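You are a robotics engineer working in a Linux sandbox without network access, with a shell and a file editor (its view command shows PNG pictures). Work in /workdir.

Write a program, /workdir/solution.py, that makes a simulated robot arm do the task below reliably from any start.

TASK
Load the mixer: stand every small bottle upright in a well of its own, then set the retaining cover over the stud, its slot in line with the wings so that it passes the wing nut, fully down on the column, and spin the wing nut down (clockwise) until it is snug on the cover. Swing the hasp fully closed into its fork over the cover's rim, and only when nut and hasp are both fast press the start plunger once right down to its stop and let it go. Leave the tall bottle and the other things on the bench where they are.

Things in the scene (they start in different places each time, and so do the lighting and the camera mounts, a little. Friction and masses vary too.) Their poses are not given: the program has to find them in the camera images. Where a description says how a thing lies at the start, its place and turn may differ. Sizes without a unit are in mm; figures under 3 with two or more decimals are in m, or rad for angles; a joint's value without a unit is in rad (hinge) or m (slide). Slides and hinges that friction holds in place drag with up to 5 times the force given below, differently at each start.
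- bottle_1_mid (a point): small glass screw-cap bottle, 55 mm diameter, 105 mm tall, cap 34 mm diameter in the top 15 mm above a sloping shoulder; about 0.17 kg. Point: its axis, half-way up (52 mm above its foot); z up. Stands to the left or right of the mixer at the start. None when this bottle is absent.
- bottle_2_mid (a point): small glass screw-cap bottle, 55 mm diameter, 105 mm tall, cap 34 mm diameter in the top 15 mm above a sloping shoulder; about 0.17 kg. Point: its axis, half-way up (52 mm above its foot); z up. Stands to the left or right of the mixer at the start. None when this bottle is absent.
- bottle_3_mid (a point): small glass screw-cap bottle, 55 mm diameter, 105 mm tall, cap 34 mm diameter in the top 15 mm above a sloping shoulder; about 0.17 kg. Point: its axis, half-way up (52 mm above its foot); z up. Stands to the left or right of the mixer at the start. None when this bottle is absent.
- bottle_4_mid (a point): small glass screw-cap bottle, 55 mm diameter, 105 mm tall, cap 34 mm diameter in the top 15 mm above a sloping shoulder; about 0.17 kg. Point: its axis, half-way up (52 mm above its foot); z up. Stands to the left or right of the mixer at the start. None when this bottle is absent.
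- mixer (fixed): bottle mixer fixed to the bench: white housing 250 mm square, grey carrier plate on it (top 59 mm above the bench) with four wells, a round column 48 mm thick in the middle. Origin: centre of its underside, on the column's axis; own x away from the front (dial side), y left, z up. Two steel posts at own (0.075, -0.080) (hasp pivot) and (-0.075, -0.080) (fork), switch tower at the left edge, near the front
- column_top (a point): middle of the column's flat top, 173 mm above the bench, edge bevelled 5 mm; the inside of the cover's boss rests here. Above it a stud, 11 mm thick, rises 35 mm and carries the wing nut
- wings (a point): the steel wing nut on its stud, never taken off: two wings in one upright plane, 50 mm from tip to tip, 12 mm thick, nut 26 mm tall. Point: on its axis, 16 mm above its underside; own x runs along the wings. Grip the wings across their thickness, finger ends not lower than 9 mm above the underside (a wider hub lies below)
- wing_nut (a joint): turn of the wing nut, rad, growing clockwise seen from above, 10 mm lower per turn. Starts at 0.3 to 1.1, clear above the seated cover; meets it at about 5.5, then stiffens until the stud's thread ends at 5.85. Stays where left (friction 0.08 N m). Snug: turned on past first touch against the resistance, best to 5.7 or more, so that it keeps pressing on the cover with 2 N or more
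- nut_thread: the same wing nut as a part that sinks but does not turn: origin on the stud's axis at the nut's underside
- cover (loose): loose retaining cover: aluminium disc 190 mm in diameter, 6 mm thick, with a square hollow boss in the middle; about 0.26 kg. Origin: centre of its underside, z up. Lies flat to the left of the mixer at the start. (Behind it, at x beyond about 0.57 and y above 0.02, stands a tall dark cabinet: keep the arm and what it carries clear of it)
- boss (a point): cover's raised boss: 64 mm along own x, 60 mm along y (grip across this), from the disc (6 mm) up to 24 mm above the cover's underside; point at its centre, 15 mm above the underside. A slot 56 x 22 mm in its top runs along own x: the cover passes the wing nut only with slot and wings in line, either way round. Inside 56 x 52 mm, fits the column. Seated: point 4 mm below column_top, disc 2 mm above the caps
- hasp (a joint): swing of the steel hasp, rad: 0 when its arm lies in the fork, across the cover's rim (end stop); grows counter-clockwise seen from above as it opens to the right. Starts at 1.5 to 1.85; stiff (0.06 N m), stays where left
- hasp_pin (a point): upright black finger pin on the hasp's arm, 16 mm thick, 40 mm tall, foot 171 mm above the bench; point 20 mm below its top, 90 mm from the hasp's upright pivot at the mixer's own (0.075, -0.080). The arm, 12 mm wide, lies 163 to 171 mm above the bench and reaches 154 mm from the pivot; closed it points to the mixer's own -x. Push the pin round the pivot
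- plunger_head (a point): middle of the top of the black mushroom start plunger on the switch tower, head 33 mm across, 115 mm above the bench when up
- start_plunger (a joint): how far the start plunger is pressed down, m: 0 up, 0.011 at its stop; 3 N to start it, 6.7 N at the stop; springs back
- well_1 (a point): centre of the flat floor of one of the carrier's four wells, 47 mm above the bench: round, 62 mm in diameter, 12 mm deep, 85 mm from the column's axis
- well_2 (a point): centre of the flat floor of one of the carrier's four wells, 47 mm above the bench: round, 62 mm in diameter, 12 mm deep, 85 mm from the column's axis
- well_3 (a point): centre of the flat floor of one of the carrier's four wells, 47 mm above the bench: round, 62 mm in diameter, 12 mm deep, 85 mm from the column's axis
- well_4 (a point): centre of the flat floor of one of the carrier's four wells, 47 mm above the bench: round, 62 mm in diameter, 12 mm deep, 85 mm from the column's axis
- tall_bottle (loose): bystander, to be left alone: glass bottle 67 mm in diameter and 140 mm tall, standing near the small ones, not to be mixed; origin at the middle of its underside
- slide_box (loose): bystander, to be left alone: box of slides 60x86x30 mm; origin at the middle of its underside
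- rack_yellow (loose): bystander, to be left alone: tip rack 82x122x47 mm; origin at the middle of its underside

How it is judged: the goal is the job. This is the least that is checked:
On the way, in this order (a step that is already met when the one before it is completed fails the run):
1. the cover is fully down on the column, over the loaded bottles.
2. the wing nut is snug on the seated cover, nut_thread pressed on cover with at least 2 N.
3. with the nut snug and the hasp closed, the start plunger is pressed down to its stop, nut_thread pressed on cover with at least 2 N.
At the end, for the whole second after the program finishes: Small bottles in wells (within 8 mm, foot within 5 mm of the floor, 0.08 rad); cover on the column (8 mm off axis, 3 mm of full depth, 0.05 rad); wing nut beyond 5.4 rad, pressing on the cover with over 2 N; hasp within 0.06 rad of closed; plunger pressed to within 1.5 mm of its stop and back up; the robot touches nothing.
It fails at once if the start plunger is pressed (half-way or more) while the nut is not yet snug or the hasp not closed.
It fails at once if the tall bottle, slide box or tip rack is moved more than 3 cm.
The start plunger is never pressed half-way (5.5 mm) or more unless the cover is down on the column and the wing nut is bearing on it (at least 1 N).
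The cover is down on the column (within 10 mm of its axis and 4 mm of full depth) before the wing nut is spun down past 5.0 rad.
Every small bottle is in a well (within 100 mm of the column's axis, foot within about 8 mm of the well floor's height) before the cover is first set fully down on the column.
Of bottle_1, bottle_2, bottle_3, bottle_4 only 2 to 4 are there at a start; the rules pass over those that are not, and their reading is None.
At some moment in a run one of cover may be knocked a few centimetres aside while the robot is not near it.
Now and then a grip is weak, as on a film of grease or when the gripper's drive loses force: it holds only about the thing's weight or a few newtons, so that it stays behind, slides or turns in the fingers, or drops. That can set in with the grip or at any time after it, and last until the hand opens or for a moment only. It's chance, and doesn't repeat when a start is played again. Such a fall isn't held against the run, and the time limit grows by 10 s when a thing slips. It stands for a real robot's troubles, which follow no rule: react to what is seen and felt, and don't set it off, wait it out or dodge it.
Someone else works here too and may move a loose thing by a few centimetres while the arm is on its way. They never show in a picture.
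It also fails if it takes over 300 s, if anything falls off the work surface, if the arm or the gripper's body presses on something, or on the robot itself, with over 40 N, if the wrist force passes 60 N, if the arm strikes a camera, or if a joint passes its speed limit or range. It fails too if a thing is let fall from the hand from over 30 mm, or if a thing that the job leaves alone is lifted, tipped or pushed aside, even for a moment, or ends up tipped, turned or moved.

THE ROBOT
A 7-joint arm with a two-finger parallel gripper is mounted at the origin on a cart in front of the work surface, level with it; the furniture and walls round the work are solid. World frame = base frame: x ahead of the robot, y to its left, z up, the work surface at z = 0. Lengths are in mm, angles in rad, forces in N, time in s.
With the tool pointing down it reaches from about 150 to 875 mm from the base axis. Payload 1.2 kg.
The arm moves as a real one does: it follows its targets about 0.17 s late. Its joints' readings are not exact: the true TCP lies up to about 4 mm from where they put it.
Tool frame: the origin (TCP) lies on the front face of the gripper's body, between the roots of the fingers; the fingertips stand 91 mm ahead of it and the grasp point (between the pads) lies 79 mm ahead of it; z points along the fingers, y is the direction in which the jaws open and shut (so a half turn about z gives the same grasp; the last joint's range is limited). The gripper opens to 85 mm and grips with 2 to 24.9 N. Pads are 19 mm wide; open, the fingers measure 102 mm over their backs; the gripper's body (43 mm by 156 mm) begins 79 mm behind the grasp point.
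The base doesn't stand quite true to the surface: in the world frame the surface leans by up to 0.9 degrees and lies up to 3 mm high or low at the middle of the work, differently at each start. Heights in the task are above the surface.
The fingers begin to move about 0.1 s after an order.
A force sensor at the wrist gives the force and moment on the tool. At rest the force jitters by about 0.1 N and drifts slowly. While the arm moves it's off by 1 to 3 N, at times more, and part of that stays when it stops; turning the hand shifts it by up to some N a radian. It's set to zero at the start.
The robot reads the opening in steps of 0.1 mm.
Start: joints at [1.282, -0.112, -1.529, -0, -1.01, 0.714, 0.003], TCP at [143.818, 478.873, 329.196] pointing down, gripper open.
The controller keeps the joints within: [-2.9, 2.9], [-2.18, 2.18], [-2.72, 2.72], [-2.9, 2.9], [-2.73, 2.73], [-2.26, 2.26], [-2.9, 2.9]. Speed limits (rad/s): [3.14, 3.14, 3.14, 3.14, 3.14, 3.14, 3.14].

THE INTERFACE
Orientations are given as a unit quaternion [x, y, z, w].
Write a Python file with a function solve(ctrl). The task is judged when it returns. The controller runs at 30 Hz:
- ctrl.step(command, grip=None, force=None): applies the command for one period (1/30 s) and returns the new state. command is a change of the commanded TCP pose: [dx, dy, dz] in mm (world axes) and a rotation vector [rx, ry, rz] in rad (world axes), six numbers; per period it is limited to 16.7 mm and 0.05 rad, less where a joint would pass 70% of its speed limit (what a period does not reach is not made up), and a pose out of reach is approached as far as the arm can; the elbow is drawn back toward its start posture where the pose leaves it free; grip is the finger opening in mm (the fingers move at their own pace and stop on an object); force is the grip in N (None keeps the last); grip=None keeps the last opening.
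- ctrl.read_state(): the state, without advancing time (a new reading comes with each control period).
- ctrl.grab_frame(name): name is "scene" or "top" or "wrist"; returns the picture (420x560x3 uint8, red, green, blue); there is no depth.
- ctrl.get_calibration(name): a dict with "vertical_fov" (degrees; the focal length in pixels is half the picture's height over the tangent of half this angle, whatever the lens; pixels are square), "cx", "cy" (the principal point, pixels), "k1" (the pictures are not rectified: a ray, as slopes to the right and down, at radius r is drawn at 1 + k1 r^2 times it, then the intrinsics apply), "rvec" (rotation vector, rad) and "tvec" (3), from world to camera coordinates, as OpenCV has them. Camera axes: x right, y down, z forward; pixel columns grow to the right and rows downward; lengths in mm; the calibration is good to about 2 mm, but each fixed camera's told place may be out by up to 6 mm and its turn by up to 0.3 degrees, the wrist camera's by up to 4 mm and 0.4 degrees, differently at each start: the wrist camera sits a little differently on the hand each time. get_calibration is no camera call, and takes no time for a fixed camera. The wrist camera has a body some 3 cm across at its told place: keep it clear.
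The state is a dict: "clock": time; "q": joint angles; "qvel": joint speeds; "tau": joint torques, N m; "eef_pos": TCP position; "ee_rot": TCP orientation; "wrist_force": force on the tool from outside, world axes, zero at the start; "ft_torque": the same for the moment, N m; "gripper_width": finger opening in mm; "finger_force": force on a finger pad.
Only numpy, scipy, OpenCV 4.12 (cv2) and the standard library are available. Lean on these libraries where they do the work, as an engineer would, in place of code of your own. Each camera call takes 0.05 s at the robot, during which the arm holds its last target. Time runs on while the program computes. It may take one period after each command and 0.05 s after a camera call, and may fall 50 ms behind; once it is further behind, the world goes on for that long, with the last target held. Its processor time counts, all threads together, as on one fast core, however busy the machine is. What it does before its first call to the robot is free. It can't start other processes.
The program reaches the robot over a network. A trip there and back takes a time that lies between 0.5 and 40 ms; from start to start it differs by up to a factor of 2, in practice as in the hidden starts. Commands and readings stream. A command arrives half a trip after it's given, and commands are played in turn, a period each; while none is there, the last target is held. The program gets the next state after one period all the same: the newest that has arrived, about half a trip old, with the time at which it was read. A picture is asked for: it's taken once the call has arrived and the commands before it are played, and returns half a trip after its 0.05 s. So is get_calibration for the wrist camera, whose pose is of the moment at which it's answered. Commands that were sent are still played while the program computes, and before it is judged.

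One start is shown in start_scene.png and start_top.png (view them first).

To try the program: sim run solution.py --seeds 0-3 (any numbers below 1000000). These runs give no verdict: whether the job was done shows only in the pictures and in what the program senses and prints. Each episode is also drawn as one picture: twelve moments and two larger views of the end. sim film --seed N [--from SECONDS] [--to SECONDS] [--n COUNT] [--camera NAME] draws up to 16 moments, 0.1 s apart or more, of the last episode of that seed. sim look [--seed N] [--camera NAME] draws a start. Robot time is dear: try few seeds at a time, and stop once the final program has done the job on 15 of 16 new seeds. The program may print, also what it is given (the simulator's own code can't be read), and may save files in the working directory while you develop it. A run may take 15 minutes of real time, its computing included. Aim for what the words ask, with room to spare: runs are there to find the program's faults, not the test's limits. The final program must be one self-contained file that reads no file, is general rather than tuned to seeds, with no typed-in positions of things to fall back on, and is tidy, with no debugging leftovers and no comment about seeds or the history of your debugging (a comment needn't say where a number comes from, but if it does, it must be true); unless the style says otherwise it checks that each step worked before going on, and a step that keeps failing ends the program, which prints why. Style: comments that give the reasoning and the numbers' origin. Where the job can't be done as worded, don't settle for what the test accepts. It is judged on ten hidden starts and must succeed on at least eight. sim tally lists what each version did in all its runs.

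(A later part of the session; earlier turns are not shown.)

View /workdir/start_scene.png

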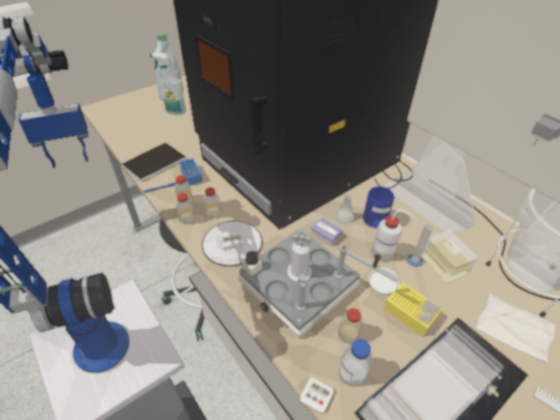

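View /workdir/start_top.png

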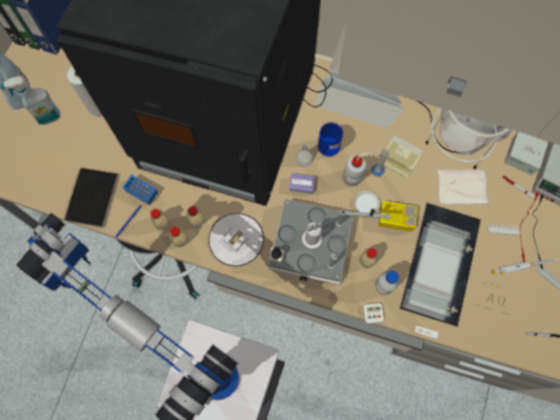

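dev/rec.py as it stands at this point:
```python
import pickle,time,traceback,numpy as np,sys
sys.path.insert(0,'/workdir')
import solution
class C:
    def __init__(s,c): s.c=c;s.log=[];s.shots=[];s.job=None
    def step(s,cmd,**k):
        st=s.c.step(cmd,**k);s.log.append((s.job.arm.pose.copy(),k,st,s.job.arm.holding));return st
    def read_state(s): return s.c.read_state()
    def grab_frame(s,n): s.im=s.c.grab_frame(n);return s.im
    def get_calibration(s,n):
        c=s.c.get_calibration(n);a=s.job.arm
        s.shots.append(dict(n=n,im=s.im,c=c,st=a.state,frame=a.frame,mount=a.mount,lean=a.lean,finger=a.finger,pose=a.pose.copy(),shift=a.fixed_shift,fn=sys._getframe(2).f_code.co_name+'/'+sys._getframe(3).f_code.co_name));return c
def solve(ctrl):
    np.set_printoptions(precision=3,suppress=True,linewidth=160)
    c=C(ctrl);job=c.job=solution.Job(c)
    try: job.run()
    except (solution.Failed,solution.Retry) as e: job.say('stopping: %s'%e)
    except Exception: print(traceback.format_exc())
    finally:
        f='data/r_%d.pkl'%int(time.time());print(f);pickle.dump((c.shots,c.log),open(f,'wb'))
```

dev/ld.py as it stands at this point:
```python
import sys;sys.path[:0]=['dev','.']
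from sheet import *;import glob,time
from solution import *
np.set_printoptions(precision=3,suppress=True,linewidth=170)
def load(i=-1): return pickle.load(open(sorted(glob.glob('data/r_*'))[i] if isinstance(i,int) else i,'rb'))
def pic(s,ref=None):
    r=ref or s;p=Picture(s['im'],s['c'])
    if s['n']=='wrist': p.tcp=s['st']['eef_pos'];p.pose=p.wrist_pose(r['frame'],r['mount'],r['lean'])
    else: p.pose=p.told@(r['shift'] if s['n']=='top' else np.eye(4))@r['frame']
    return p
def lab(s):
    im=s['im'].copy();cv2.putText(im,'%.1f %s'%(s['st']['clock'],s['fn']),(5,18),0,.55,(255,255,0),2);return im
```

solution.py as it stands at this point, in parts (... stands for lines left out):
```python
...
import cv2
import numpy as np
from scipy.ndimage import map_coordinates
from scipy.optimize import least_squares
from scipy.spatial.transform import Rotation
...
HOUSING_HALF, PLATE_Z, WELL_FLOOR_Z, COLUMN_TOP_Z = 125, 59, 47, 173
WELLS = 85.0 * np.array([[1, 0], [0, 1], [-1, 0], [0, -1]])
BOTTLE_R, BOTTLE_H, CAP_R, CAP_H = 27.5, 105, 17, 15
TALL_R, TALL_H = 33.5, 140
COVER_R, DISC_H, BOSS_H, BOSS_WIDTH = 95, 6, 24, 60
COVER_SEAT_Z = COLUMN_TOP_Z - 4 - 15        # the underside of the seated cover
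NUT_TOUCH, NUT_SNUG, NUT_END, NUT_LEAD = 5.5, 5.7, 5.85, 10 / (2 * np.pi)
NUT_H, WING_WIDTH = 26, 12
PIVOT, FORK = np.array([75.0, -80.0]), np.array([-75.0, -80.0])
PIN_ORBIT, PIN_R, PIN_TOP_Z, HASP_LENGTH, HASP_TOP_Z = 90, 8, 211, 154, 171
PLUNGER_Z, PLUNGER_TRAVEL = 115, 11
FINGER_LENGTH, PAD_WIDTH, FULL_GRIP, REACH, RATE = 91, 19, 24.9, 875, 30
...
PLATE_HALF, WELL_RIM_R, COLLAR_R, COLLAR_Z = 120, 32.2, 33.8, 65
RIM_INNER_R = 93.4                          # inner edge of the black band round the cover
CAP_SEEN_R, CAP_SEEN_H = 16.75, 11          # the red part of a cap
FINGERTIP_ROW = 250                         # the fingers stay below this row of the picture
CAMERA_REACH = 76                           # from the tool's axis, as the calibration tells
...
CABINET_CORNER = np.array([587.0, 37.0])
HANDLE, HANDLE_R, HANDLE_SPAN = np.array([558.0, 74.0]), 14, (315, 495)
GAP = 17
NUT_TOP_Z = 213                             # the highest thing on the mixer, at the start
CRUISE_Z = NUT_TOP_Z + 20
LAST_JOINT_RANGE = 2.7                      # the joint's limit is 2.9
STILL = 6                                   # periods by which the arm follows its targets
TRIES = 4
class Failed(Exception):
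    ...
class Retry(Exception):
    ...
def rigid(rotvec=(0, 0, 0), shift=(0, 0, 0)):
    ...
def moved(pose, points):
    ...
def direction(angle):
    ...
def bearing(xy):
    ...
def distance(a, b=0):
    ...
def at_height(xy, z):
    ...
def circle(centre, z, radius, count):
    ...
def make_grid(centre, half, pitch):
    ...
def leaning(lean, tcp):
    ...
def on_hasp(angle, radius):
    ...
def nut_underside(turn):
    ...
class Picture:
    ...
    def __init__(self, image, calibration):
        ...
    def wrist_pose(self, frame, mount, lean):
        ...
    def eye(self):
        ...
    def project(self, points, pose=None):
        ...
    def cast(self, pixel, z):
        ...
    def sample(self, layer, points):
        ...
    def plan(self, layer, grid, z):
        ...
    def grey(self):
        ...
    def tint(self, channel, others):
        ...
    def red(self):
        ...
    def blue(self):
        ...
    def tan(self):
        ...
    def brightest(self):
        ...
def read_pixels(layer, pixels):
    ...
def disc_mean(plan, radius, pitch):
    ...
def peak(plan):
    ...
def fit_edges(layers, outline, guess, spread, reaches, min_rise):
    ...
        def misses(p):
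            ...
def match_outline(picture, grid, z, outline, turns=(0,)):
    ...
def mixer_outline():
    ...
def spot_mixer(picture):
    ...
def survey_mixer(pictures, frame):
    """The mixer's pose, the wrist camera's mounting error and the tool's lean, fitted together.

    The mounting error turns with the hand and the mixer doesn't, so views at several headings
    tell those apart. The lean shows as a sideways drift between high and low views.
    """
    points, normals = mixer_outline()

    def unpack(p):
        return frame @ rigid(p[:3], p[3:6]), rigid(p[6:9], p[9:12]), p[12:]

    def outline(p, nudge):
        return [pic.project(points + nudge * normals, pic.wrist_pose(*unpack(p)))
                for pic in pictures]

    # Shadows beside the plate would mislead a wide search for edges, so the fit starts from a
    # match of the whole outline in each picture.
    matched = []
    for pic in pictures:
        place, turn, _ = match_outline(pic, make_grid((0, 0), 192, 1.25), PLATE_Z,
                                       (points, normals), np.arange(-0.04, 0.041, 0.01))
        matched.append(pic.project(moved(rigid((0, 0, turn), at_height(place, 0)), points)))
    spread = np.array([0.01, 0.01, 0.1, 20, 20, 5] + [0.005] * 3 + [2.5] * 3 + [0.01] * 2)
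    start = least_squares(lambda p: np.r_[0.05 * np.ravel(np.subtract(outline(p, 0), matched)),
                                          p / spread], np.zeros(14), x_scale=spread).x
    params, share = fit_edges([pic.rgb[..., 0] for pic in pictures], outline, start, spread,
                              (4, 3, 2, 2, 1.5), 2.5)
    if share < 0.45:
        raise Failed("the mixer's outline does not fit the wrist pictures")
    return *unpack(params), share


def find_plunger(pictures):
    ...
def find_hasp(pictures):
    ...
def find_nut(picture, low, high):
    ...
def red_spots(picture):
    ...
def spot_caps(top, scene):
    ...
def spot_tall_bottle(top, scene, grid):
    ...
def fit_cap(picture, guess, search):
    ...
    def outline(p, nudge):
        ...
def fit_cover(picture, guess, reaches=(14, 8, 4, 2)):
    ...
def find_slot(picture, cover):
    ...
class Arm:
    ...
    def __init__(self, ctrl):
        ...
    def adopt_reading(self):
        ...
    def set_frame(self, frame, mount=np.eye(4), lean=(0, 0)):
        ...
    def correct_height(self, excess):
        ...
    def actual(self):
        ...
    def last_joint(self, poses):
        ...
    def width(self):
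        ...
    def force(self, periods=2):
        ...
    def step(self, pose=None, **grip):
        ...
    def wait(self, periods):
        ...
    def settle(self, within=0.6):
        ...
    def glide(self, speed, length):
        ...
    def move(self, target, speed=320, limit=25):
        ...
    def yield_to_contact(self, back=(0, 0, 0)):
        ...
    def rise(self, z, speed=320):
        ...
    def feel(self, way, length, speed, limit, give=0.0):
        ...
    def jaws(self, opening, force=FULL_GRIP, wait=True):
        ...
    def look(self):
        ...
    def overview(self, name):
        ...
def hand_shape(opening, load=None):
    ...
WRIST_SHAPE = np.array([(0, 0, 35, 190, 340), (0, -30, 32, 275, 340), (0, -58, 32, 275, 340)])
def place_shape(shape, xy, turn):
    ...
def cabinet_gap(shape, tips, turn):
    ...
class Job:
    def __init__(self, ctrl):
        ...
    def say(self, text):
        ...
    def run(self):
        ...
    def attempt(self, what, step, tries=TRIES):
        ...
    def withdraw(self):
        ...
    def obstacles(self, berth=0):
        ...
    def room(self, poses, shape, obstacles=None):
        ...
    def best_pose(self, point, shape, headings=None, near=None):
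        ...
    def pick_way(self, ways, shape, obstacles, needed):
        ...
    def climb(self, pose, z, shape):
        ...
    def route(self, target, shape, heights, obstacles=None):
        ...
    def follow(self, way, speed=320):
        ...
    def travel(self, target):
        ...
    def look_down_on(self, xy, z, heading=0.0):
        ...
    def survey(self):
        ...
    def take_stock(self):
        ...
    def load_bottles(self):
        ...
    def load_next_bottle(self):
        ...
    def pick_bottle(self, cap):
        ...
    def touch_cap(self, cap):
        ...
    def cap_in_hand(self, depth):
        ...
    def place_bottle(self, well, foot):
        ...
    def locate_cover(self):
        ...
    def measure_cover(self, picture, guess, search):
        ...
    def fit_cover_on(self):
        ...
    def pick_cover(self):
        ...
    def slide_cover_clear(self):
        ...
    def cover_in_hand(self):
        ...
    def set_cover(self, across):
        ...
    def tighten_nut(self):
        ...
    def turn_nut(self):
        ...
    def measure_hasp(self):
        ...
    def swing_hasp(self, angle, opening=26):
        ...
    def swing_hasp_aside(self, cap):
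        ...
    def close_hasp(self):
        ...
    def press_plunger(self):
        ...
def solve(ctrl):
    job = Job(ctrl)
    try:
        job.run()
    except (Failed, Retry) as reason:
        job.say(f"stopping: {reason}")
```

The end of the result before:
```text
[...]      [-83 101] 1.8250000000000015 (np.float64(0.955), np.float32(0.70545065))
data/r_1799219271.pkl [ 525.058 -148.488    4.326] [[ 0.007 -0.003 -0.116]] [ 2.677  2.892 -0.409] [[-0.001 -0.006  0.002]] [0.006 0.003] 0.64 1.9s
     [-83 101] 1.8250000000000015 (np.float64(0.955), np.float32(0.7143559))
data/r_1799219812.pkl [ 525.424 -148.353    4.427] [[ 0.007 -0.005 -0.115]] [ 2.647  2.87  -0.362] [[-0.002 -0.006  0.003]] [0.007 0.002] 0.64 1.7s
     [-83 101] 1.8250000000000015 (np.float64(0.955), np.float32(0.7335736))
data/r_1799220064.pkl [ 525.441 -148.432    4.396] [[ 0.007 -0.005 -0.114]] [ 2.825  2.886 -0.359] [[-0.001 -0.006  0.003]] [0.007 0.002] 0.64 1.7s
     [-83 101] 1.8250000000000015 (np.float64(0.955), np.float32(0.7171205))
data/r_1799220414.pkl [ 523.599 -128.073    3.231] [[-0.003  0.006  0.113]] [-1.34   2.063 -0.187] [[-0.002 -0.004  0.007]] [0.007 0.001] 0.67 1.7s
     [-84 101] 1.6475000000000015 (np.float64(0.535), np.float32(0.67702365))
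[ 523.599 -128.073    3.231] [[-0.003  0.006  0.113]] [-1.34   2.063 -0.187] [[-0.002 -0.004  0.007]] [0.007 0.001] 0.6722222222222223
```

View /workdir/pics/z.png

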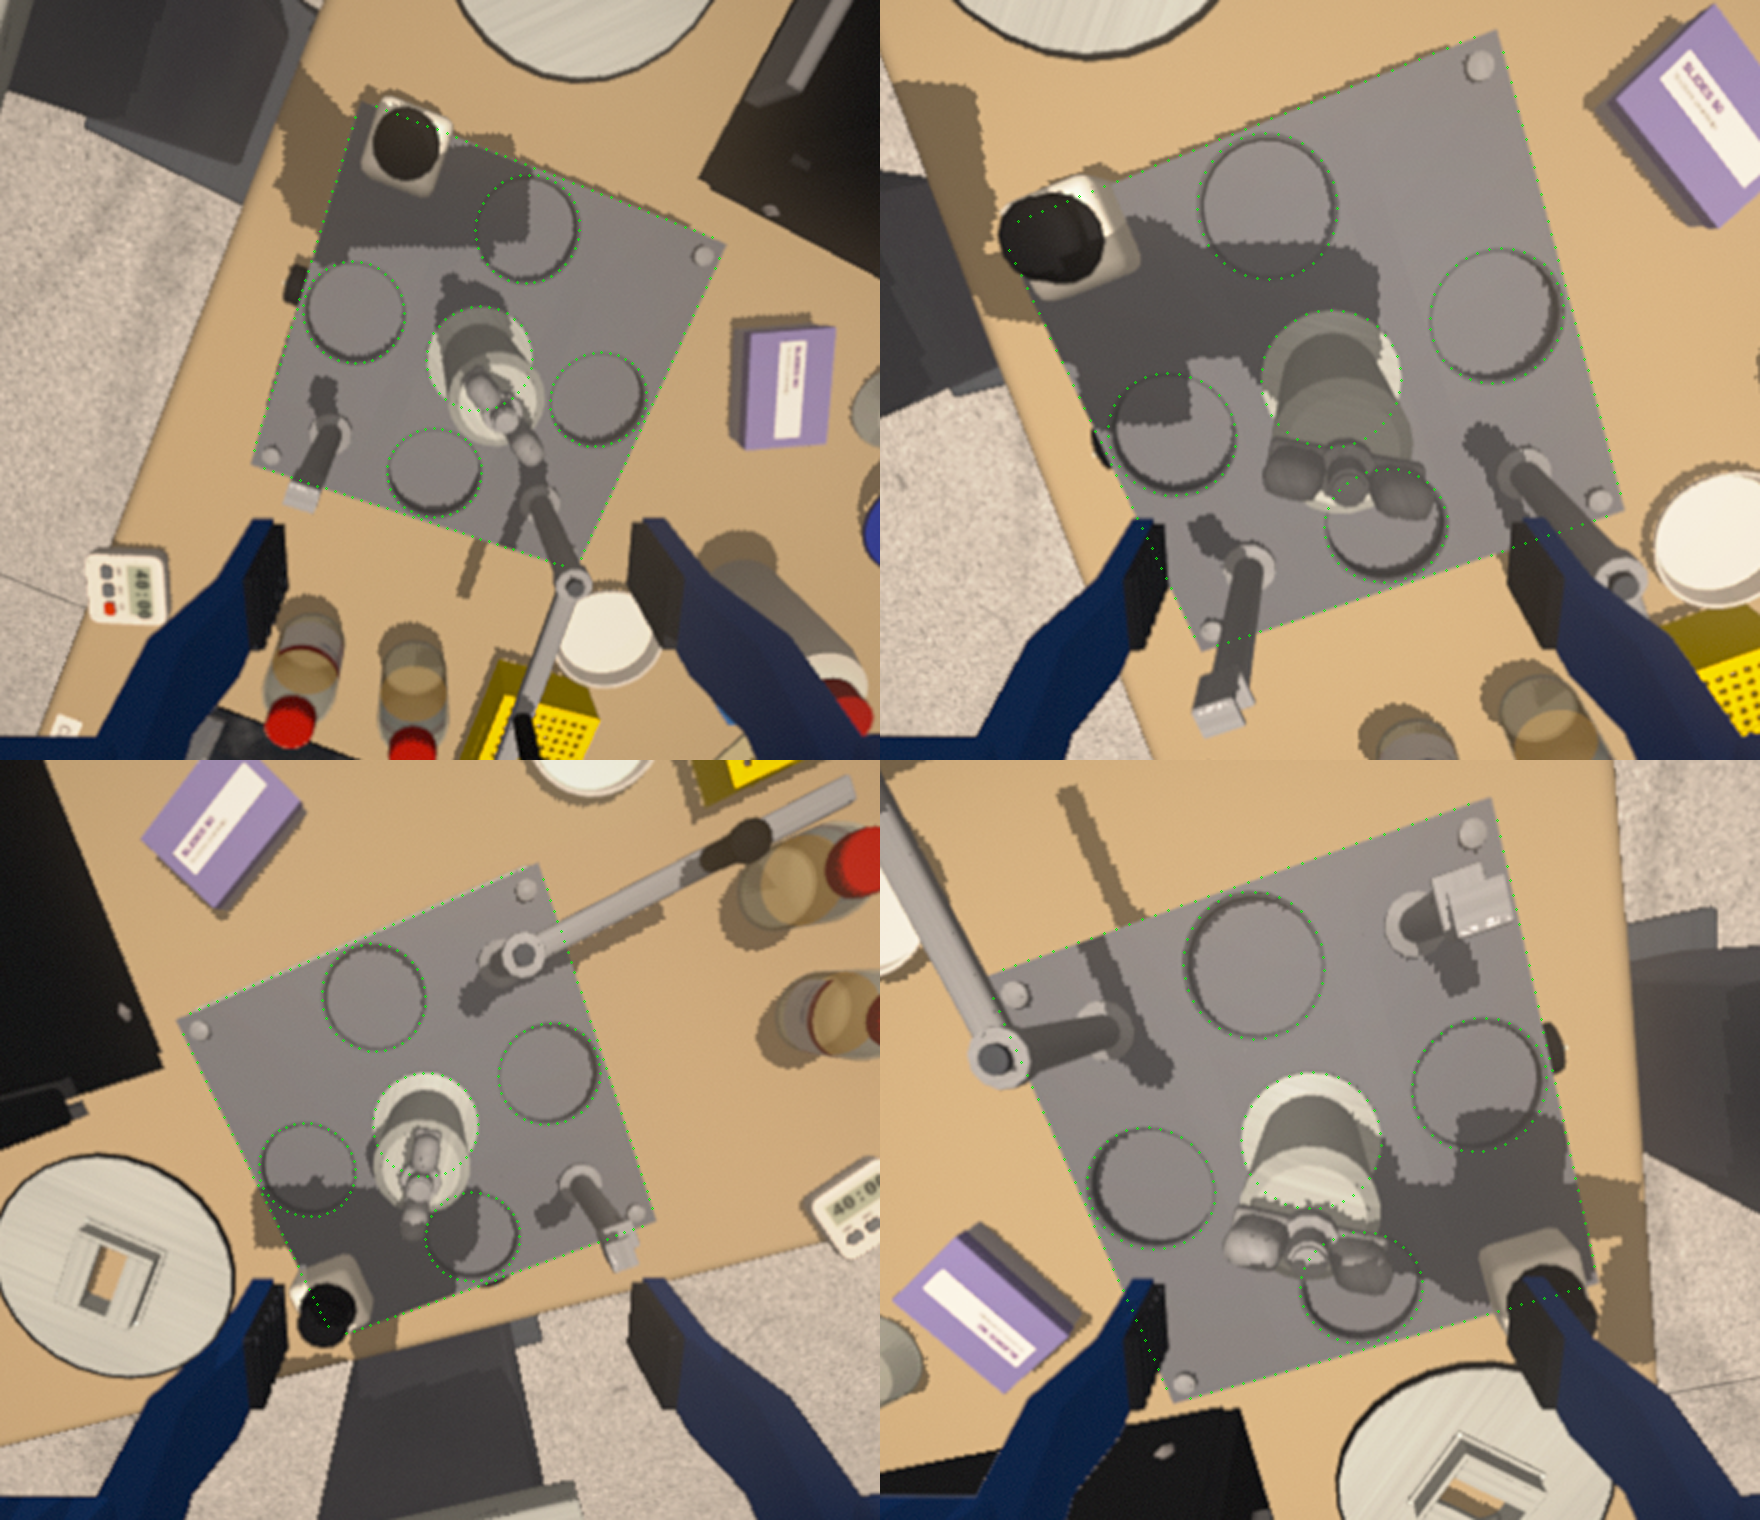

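```bash
cd /workdir; sed -i 's/make_grid((0, 0), 192, 1.25)/make_grid((0, 0), 200, 1.25)/' solution.py; python3 - <<'E'
s=open('dev/rec.py').read()
s=s.replace("    try: job.run()","    att=job.attempt;job.attempt=lambda w,st,tries=2:att(w,st,tries)\n    try: job.run()")
open('dev/rec.py','w').write(s)
E
sim run dev/rec.py --seeds 1
```

```text
seed 1: ran (146.81 s, 1.33 s of it while the program computed)
  peaks (forces smoothed over 0.04 s; joint_speed as a share of its limit): {'wrist_N': 15.07, 'joint_speed': 0.54}; upsets: ['cover knocked at 42.6 s']
  printed:
       0.0 s  tall [-48 552] 1.40
      16.4 s  mixer at [ 523.7 -128.1    3.3], hasp at 1.65, nut at 0.56
      16.4 s  DBG share 0.67 rough [ 517. -114.] rot [-0.003  0.005  0.113] lean [0.006 0.   ] mount [-1.3  2.2 -0.2] plunger [-84 101] nutscore 0.67
      16.4 s  DBG stock [[44.0, -277.0, 113.0], [-44.0, -280.0, 113.0], [-31.0, 460.0, 111.0]] tall [-60 552] 1.44
      19.8 s  DBG cap [  49.5 -274.5  101.9] hand [  43.7 -276.6  233.     0.3]
      21.8 s  DBG cap [  49.7 -274.1  102.4] hand [  49.5 -274.5  126.9    0.6]
      24.4 s  DBG touch - seen 0.8
      27.0 s  DBG in hand [-0.1 -0.1 11.9] w 32.5
      28.3 s  DBG in hand [-0.3 -0.  11.8] w 32.5
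      28.3 s  DBG way [[49.7, -274.1, 292.0, 0.6], [20.0, -160.0, 292.0, 0.6], [85.0, 0.0, 292.0, 0.6], [85.0, 0.0, 166.0, 0.6]]
      33.8 s  DBG in hand [-0.5 -0.1 11.8] w 32.5
      36.3 s  DBG set down [ 85.194   0.336 138.183   0.6  ] [ -0.384   0.008 -93.042]
      38.2 s  DBG seated [ 1.1  0.1 -0.8]
      38.2 s  bottle 1 stands in its well
      38.2 s  DBG stock [[-44.0, -280.0, 113.0], [-31.0, 460.0, 111.0]] tall [-60 552] 1.45
      41.2 s  DBG cap [ -39.1 -277.9  102.4] hand [ -43.6 -279.6  233.     0.6]
      42.6 s  DBG cap [ -38.7 -277.3  103.7] hand [ -39.1 -277.9  127.4    0.6]
      45.2 s  DBG in hand [-0.9 -0.2 10.7] w 32.1
      46.4 s  DBG in hand [-0.9 -0.2 10.7] w 32.1
      46.4 s  DBG way [[-38.7, -277.3, 166.0, 0.6], [0.0, -85.0, 166.0, -0.8], [0.0, -85.0, 166.0, -0.8]]
      50.2 s  DBG in hand [-1.2 -0.1 11.1] w 32.1
      52.8 s  DBG set down [  0.195 -85.137 139.341  -0.8  ] [ -0.263   0.078 -92.567]
      54.7 s  DBG seated [ 0.5 -0.1 -0. ]
      54.7 s  bottle 2 stands in its well
      54.7 s  DBG stock [[-31.0, 460.0, 111.0]] tall [-60 549] 1.57
      58.7 s  DBG cap [-28.  470.1 104. ] hand [-31.  460.  233.   -0.8]
      60.5 s  DBG cap [-27.6 469.4 106.2] hand [-28.  470.1 129.   -0.8]
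      63.1 s  DBG in hand [-0.2 -0.1 11.4] w 32.2
      64.3 s  DBG in hand [-0.3 -0.1 11.3] w 32.2
      64.3 s  DBG way [[-27.6, 469.4, 222.2, -0.8], [-60.0, 120.0, 222.2, -1.1], [0.0, 85.0, 222.2, -1.2], [0.0, 85.0, 166.2, -1.2]]
      69.8 s  DBG in hand [-0.5 -0.2 10.9] w 32.2
      72.3 s  DBG set down [  0.119  85.158 139.823  -1.2  ] [ -0.286  -0.041 -93.527]
      74.2 s  DBG seated [ 0.3 -0.2  0.4]
      74.2 s  bottle 3 stands in its well
      74.2 s  DBG stock [] tall [-60 552] 1.44
      76.0 s  DBG cover rough [-53 241] 0.80
      78.0 s  DBG cover [-56.1 246.6  -2.6] 0.89
      78.0 s  DBG slot 2.32 grips [(array([-56.069, 246.552,   3.41 ,  -0.825]), np.float64(48.654632274591364), 0), (array([-56.069, 246.552,   3.41 ,   0.745]), np.float64(59.442942189380474), 1.5707963267948966)]
      80.7 s  DBG cover [-57.3 247.1  -0.6] 0.89
      80.7 s  DBG slot 2.32 grips [(array([-57.281, 247.093,   5.408,  -0.818]), np.float64(48.99256132776344), 0), (array([-57.281, 247.093,   5.408,  -2.388]), np.float64(60.51151431160234), 1.5707963267948966)]
      83.8 s  DBG touch - seen 0.3
      85.8 s  DBG cover in hand [ 0.5  0.  -9.2] 0.73 w 59.8
      85.8 s  DBG gripped [ 0.505  0.049 -9.163]
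      85.8 s  DBG slide [0 0] room 24 24
      86.9 s  DBG cover in hand [ 0.5 -0.1 -9.1] 0.73 w 59.8
      91.0 s  DBG cover in hand [ 0.5  0.1 -9.2] 0.72 w 59.8
      96.3 s  DBG cover down [ -0.02    0.02  161.844  -0.572] [-3.208  0.997  2.279]
      96.7 s  DBG seat err -1.2 hang 9.1
     100.7 s  DBG cover [  1.3  -0.9 151.8] 0.77
     100.7 s  the cover is down on the column
     104.2 s  DBG stroke from 0.56 by 2.49 w 11.2
     107.3 s  DBG stroke end 3.04 w 11.2 M [-0.108  0.009  0.119]
     112.2 s  DBG stroke from 3.04 by 1.56 w 11.4
     114.4 s  DBG stroke end 4.60 w 11.4 M [-0.061 -0.077  0.124]
     118.8 s  DBG stroke from 4.60 by 1.60 w 11.2
     122.2 s  DBG stroke end 5.96 w 16.4 M [-0.252 -0.134  1.12 ]
     124.8 s  the nut is at 5.86 DBG 0.73
     127.5 s  DBG hasp 1.635
     135.3 s  DBG hasp stop [-16.394 -73.675 186.954   0.036]
     138.5 s  the hasp is at 0.003
     138.5 s  DBG plunger pose [-84.  101.  104.    0.1]
     144.3 s  DBG plunger [-84.082 101.049 104.271   0.1  ] [-84.079 101.051 104.221   0.1  ]
     145.4 s  the mixer is started
    data/r_1799220648.pkl
seed 1 drawn, picture: /workdir/pics/film_10_1.png
1 run
```

```bash
cd /workdir; cat > dev/t8.py <<'E'
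from ld import *
sh,log=load();a,b,n=float(sys.argv[1]),float(sys.argv[2]),int(sys.argv[3])
for l in log[::n]:
    s=l[2]
    if a<s['clock']<b: print('%.2f'%s['clock'],l[0],'q7 %.3f'%s['q'][6],s['eef_pos'],s['wrist_force'],'Mz %.3f'%s['ft_torque'][2],round(s['gripper_width'],1),round(s['finger_force'],1))
E
python3 dev/t8.py 118.8 122.6 3; python3 dev/t8.py 104 107.3 8;python3 dev/t8.py 130 135.8 6; python3 dev/t8.py 142 144.8 4
```

View /workdir/pics/film_10_1.png

```text
118.82 [  0.      0.    192.439   1.687] q7 -2.030 [ 525.121 -127.159  286.478] [ 0.674  0.064 -0.026] Mz 0.057 11.2 24.9
118.92 [  0.      0.    192.438   1.687] q7 -2.030 [ 525.122 -127.158  286.472] [ 0.783  0.346 -0.071] Mz 0.048 11.2 24.9
119.02 [  0.      0.    192.423   1.677] q7 -2.029 [ 525.119 -127.159  286.478] [0.928 0.432 0.027] Mz 0.057 11.2 24.9
119.12 [  0.      0.    192.376   1.648] q7 -2.023 [ 525.123 -127.142  286.475] [0.992 0.921 0.133] Mz 0.088 11.2 24.9
119.22 [  0.      0.    192.296   1.598] q7 -2.002 [ 525.123 -127.141  286.45 ] [0.782 0.841 0.078] Mz 0.088 11.2 24.9
119.32 [  0.      0.    192.203   1.539] q7 -1.965 [ 525.129 -127.133  286.403] [ 0.35   1.261 -0.032] Mz 0.092 11.2 24.9
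119.42 [  0.      0.    192.108   1.479] q7 -1.914 [ 525.132 -127.134  286.337] [ 1.117  1.112 -1.389] Mz 0.097 11.2 24.9
119.52 [  0.      0.    192.013   1.42 ] q7 -1.858 [ 525.135 -127.131  286.236] [ 0.533  1.361 -1.436] Mz 0.098 11.2 24.9
119.62 [  0.      0.    191.919   1.361] q7 -1.799 [ 525.137 -127.133  286.143] [ 0.063  0.274 -1.426] Mz 0.090 11.2 24.9
119.72 [  0.      0.    191.824   1.301] q7 -1.740 [ 525.139 -127.128  286.052] [-0.744  0.824 -0.658] Mz 0.088 11.2 24.9
119.82 [  0.      0.    191.73    1.242] q7 -1.681 [ 525.143 -127.123  285.952] [ 0.283 -0.261 -0.773] Mz 0.088 11.2 24.9
119.92 [  0.      0.    191.635   1.182] q7 -1.621 [ 525.153 -127.108  285.865] [ 0.886  0.243 -1.257] Mz 0.094 11.2 24.9
120.02 [  0.      0.    191.541   1.123] q7 -1.562 [ 525.151 -127.11   285.767] [-0.328 -0.169 -0.29 ] Mz 0.091 11.2 24.9
120.12 [  0.      0.    191.446   1.063] q7 -1.502 [ 525.157 -127.108  285.679] [ 1.407 -0.344 -1.684] Mz 0.096 11.2 24.9
120.22 [  0.      0.    191.352   1.004] q7 -1.443 [ 525.159 -127.108  285.58 ] [ 0.623  0.168 -1.   ] Mz 0.084 11.2 24.9
120.32 [  0.      0.    191.257   0.945] q7 -1.384 [ 525.163 -127.113  285.487] [ 1.135 -0.806 -1.65 ] Mz 0.095 11.2 24.9
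120.42 [  0.      0.    191.162   0.885] q7 -1.324 [ 525.167 -127.111  285.396] [ 1.396 -0.565 -1.183] Mz 0.095 11.2 24.9
120.52 [  0.      0.    191.068   0.826] q7 -1.265 [ 525.169 -127.118  285.301] [-0.22  -0.806 -1.348] Mz 0.092 11.2 24.9
120.62 [  0.      0.    190.973   0.766] q7 -1.205 [ 525.174 -127.111  285.207] [ 0.152 -0.166 -1.772] Mz 0.081 11.2 24.9
120.72 [  0.      0.    190.879   0.707] q7 -1.146 [ 525.178 -127.113  285.121] [ 1.333 -0.221 -0.787] Mz 0.091 11.2 24.9
120.82 [  0.      0.    190.784   0.648] q7 -1.087 [ 525.183 -127.111  285.038] [ 0.386 -0.53  -1.004] Mz 0.104 11.2 24.9
120.92 [  0.      0.    190.69    0.588] q7 -1.029 [ 525.194 -127.098  285.022] [-0.643  0.777 -1.643] Mz 0.163 11.4 24.9
121.02 [  0.      0.    190.595   0.529] q7 -0.971 [ 525.203 -127.078  284.995] [ 0.311 -0.567 -1.487] Mz 0.211 11.4 24.9
121.12 [  0.      0.    190.501   0.469] q7 -0.913 [ 525.211 -127.064  284.978] [ 0.454 -0.859 -1.222] Mz 0.272 11.4 24.9
121.22 [  0.      0.    190.406   0.41 ] q7 -0.855 [ 525.219 -127.059  284.95 ] [-0.595 -1.716 -0.173] Mz 0.341 11.4 24.9
121.32 [  0.      0.    190.311   0.351] q7 -0.797 [ 525.227 -127.044  284.931] [-0.102 -1.084 -1.087] Mz 0.391 11.4 24.9
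121.42 [  0.      0.    190.217   0.291] q7 -0.738 [ 525.234 -127.032  284.901] [-0.984 -1.307 -1.721] Mz 0.454 11.4 24.9
121.52 [  0.      0.    190.122   0.232] q7 -0.683 [ 525.238 -126.979  284.899] [-1.246 -0.47  -1.033] Mz 0.626 12.1 25.1
121.62 [  0.      0.    190.029   0.173] q7 -0.628 [ 525.351 -126.653  284.895] [-1.558 -1.17  -1.482] Mz 0.823 12.9 28.0
121.72 [  0.      0.    189.949   0.123] q7 -0.571 [ 525.509 -126.465  284.888] [ 0.205 -0.706 -0.223] Mz 0.889 13.9 30.0
121.82 [  0.      0.    189.902   0.093] q7 -0.519 [ 525.789 -126.252  284.883] [-1.276 -0.912 -0.796] Mz 0.939 14.8 31.7
121.92 [  0.      0.    189.887   0.084] q7 -0.482 [ 525.961 -126.149  284.881] [-0.712 -0.883 -0.58 ] Mz 1.017 15.4 33.3
122.02 [  0.      0.    189.886   0.083] q7 -0.454 [ 526.107 -126.057  284.876] [-0.69  -2.003 -0.399] Mz 1.069 16.0 34.7
122.12 [  0.      0.    189.886   0.083] q7 -0.440 [ 526.151 -126.133  284.867] [-0.932 -1.679  0.096] Mz 1.101 16.2 35.4
122.22 [  0.      0.    189.886   0.083] q7 -0.434 [ 526.157 -126.271  284.857] [-0.01  -1.524  0.446] Mz 1.127 16.4 36.0
122.32 [  0.      0.    189.886   0.083] q7 -0.417 [ 526.437 -126.221  284.887] [ 0.314 -1.854  0.281] Mz 0.472 17.6 14.6
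122.42 [  0.      0.    189.886   0.083] q7 -0.407 [ 523.214 -125.487  284.14 ] [-2.893  0.005 -0.356] Mz 0.004 27.4 0.0
122.52 [  0.      0.    189.886   0.083] q7 -0.413 [ 524.409 -127.084  283.779] [-1.094 -0.407 -0.5  ] Mz -0.001 40.0 0.0
104.02 [  0.      0.    198.854  -0.565] q7 0.224 [ 525.075 -126.987  292.846] [-1.882  0.389 -0.002] Mz 0.016 14.4 0.0
104.28 [  0.      0.    198.841  -0.573] q7 0.219 [ 525.02  -127.101  292.852] [-2.371  0.799  0.453] Mz 0.015 11.2 24.9
104.55 [  0.      0.    198.564  -0.747] q7 0.281 [ 525.014 -127.097  292.764] [-2.541  0.886 -0.108] Mz 0.105 11.2 24.9
104.82 [  0.      0.    198.142  -1.012] q7 0.505 [ 525.037 -127.037  292.413] [-2.768  1.016 -1.146] Mz 0.111 11.2 24.9
105.08 [  0.      0.    197.72   -1.278] q7 0.768 [ 525.072 -126.969  292.001] [-1.681  2.603  0.187] Mz 0.126 11.2 24.9
105.35 [  0.      0.    197.298  -1.543] q7 1.033 [ 525.12  -126.921  291.578] [-1.11   2.892  1.219] Mz 0.124 11.2 24.9
105.62 [  0.      0.    196.876  -1.808] q7 1.298 [ 525.18  -126.893  291.153] [-1.319  2.406 -0.385] Mz 0.131 11.2 24.9
105.88 [  0.      0.    196.454  -2.073] q7 1.563 [ 525.235 -126.898  290.736] [-1.358  2.671  0.915] Mz 0.137 11.2 24.9
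106.15 [  0.      0.    196.032  -2.338] q7 1.828 [ 525.305 -126.919  290.307] [-0.831  1.978 -0.065] Mz 0.138 11.2 24.9
106.42 [  0.      0.    195.61   -2.603] q7 2.093 [ 525.349 -126.968  289.885] [-0.931  2.325  1.493] Mz 0.137 11.2 24.9
106.68 [  0.      0.    195.188  -2.868] q7 2.359 [ 525.378 -127.036  289.459] [-1.211  2.318 -0.292] Mz 0.141 11.2 24.9
106.95 [  0.      0.    194.912  -3.042] q7 2.604 [ 525.387 -127.111  289.059] [-0.058  2.666 -0.058] Mz 0.135 11.2 24.9
107.22 [  0.      0.    194.898  -3.051] q7 2.699 [ 525.397 -127.139  288.918] [0.059 2.305 0.719] Mz 0.121 11.2 24.9
130.06 [  80.774 -169.815  187.       1.635] q7 -2.171 [ 624.424 -286.769  281.76 ] [0.518 0.665 0.072] Mz 0.006 34.8 0.0
130.26 [  80.774 -169.815  187.       1.635] q7 -2.171 [ 624.616 -286.799  281.271] [0.834 0.648 0.22 ] Mz 0.013 26.1 0.0
130.46 [  80.246 -169.847  187.       1.629] q7 -2.171 [ 624.408 -286.692  280.942] [0.68  0.732 0.222] Mz 0.011 25.9 0.0
130.66 [  73.294 -169.984  187.       1.552] q7 -2.152 [ 623.776 -286.523  278.928] [0.997 0.631 0.143] Mz 0.011 25.9 0.0
130.86 [  61.125 -168.924  187.       1.416] q7 -2.066 [ 618.39  -285.821  277.791] [ 3.626  1.649 -1.272] Mz 0.008 25.9 1.6
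131.06 [  48.998 -166.162  187.       1.278] q7 -1.934 [ 608.299 -285.568  278.194] [ 2.332 -1.07  -1.593] Mz 0.010 26.1 1.8
131.26 [  37.367 -161.754  187.       1.139] q7 -1.802 [ 595.463 -284.906  278.358] [ 4.014 -2.107 -1.956] Mz 0.005 26.1 1.7
131.46 [  26.455 -155.785  187.       1.001] q7 -1.674 [ 582.801 -282.487  278.496] [ 2.757 -0.043 -0.79 ] Mz 0.002 26.1 1.7
131.66 [  16.47  -148.368  187.       0.863] q7 -1.537 [ 571.02  -278.182  278.641] [ 4.254 -1.556 -1.436] Mz 0.013 26.1 1.6
131.86 [   7.603 -139.646  187.       0.724] q7 -1.396 [ 560.099 -272.312  278.766] [ 1.456 -1.033 -2.043] Mz 0.018 26.1 1.6
132.06 [   0.023 -129.785  187.       0.586] q7 -1.253 [ 550.262 -264.994  278.879] [ 1.948 -2.171 -2.206] Mz 0.014 26.1 1.6
132.26 [  -6.124 -118.972  187.       0.448] q7 -1.107 [ 541.585 -256.336  278.977] [ 1.693 -2.182 -1.511] Mz 0.015 26.1 1.6
132.46 [ -10.723 -107.416  187.       0.31 ] q7 -0.958 [ 534.282 -246.605  279.065] [ 1.622 -2.302 -2.911] Mz 0.020 26.1 1.5
132.66 [-13.682 -95.347 187.      0.171] q7 -0.806 [ 528.545 -236.118  279.118] [ 1.582 -4.052 -1.478] Mz 0.031 26.1 1.5
132.86 [-14.813 -85.802 187.      0.065] q7 -0.656 [ 524.262 -225.563  279.398] [ 0.475 -3.912 -0.751] Mz 0.029 26.1 1.5
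133.06 [-14.911 -83.999 187.      0.044] q7 -0.561 [ 522.219 -218.168  279.421] [ 1.052 -2.628 -1.665] Mz 0.031 26.1 1.4
133.26 [-14.911 -83.999 187.      0.044] q7 -0.539 [ 520.548 -214.79   280.212] [ 1.709 -2.688 -1.332] Mz 0.046 26.1 1.4
133.46 [-14.911 -83.999 187.      0.044] q7 -0.536 [ 519.714 -213.262  280.778] [ 0.484 -2.516 -2.372] Mz 0.026 26.1 1.5
133.66 [-14.911 -83.999 187.      0.044] q7 -0.536 [ 519.427 -212.634  280.997] [ 0.422 -2.707 -2.585] Mz 0.019 26.1 1.5
133.86 [-14.911 -82.399 187.      0.044] q7 -0.535 [ 519.305 -212.22   281.056] [ 0.03  -3.28  -2.622] Mz 0.020 26.1 1.5
134.06 [-14.911 -79.999 187.      0.044] q7 -0.532 [ 518.803 -210.255  281.147] [-0.204 -3.34  -2.857] Mz 0.020 26.1 1.5
134.26 [-14.911 -77.599 187.      0.044] q7 -0.528 [ 518.288 -207.958  281.149] [-1.355 -3.662 -2.944] Mz 0.008 26.1 1.6
134.46 [-14.911 -75.199 187.      0.044] q7 -0.520 [ 517.873 -205.693  281.141] [-1.478 -3.236 -2.299] Mz -0.000 26.1 1.6
134.66 [-14.911 -72.799 187.      0.044] q7 -0.519 [ 517.416 -203.355  281.145] [-2.743 -3.475 -1.922] Mz -0.018 26.1 1.6
134.86 [-14.911 -70.399 187.      0.044] q7 -0.516 [ 517.282 -202.873  281.122] [-3.101 -6.735 -2.372] Mz -0.020 26.1 3.2
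135.06 [-14.911 -67.999 187.      0.044] q7 -0.512 [ 517.165 -202.53   281.104] [-2.85  -8.715 -3.196] Mz -0.024 26.1 4.2
135.26 [-14.911 -65.599 187.      0.044] q7 -0.508 [ 517.054 -202.17   281.075] [ -2.798 -11.559  -3.72 ] Mz -0.018 26.1 5.3
135.46 [-16.394 -73.675 186.954   0.036] q7 -0.507 [ 516.947 -202.249  281.084] [-1.667 -9.197 -4.059] Mz -0.001 26.1 4.4
135.66 [-16.394 -73.675 186.954   0.036] q7 -0.510 [ 516.787 -202.664  281.094] [-0.384 -6.393 -2.906] Mz -0.001 26.1 3.0
142.06 [-84.    101.    120.667   0.1  ] q7 -0.285 [429.895 -36.449 216.42 ] [-0.938  0.124 -0.116] Mz -0.005 0.5 0.0
142.19 [-84.    101.    119.333   0.1  ] q7 -0.285 [429.832 -36.444 215.087] [-0.863 -0.169  0.513] Mz 0.002 0.5 0.0
142.32 [-84.  101.  118.    0.1] q7 -0.285 [429.807 -36.439 213.731] [-0.895  0.299  0.732] Mz -0.003 0.5 0.0
142.46 [-84.    101.    116.667   0.1  ] q7 -0.285 [429.805 -36.439 212.404] [-1.273 -0.072  0.11 ] Mz 0.000 0.5 0.0
142.59 [-84.    101.    115.333   0.1  ] q7 -0.285 [429.797 -36.43  211.078] [-0.553 -0.313  0.768] Mz 0.004 0.5 0.0
142.72 [-84.  101.  114.    0.1] q7 -0.285 [429.792 -36.43  209.745] [-1.062 -0.43   0.02 ] Mz 0.004 0.5 0.0
142.86 [-84.    101.    112.667   0.1  ] q7 -0.287 [429.807 -36.43  209.211] [-2.093 -0.121  2.383] Mz 0.005 0.5 1.3
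142.99 [-84.    101.    111.333   0.1  ] q7 -0.289 [429.801 -36.439 207.859] [-1.628  0.403  3.407] Mz 0.001 0.5 1.5
143.12 [-84.  101.  110.    0.1] q7 -0.287 [429.787 -36.446 206.349] [-2.259  0.128  3.811] Mz 0.005 0.5 1.8
143.26 [-84.    101.    108.667   0.1  ] q7 -0.286 [429.784 -36.45  204.902] [-2.353  0.083  3.932] Mz 0.007 0.5 2.1
143.39 [-84.    101.    107.333   0.1  ] q7 -0.285 [429.771 -36.454 203.503] [-2.931 -0.233  4.743] Mz 0.004 0.5 2.3
143.53 [-84.  101.  106.    0.1] q7 -0.285 [429.762 -36.453 202.133] [-2.547  0.414  4.788] Mz 0.008 0.5 2.5
143.66 [-84.    101.    104.667   0.1  ] q7 -0.285 [429.757 -36.455 200.84 ] [-3.076  0.842  5.876] Mz -0.001 0.5 2.8
143.79 [-84.    101.    103.333   0.1  ] q7 -0.285 [429.747 -36.458 199.654] [-2.521  0.693  5.884] Mz 0.001 0.5 3.0
143.93 [-84.  101.  102.    0.1] q7 -0.285 [429.743 -36.457 198.48 ] [-2.812  0.131  6.758] Mz 0.005 0.5 3.2
144.06 [-84.    101.    100.667   0.1  ] q7 -0.285 [429.749 -36.454 198.254] [-3.543  0.424 10.503] Mz 0.003 0.5 5.2
144.19 [-84.  101.  100.    0.1] q7 -0.285 [429.754 -36.452 198.192] [-4.382  0.372 13.484] Mz 0.015 0.5 6.7
144.32 [-84.  101.  100.    0.1] q7 -0.285 [429.756 -36.453 198.177] [-4.755  0.563 14.607] Mz 0.014 0.5 7.3
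144.46 [-84.    101.    102.609   0.1  ] q7 -0.285 [429.76  -36.452 198.174] [-4.922  0.527 14.756] Mz 0.015 0.5 7.3
144.59 [-84.    101.    120.487   0.1  ] q7 -0.285 [429.748 -36.455 198.287] [-3.466  0.12   8.86 ] Mz 0.009 0.5 4.5
144.72 [-84.    101.    156.328   0.1  ] q7 -0.285 [429.879 -36.467 208.275] [-2.443  2.163  1.879] Mz 0.002 0.5 1.2
```

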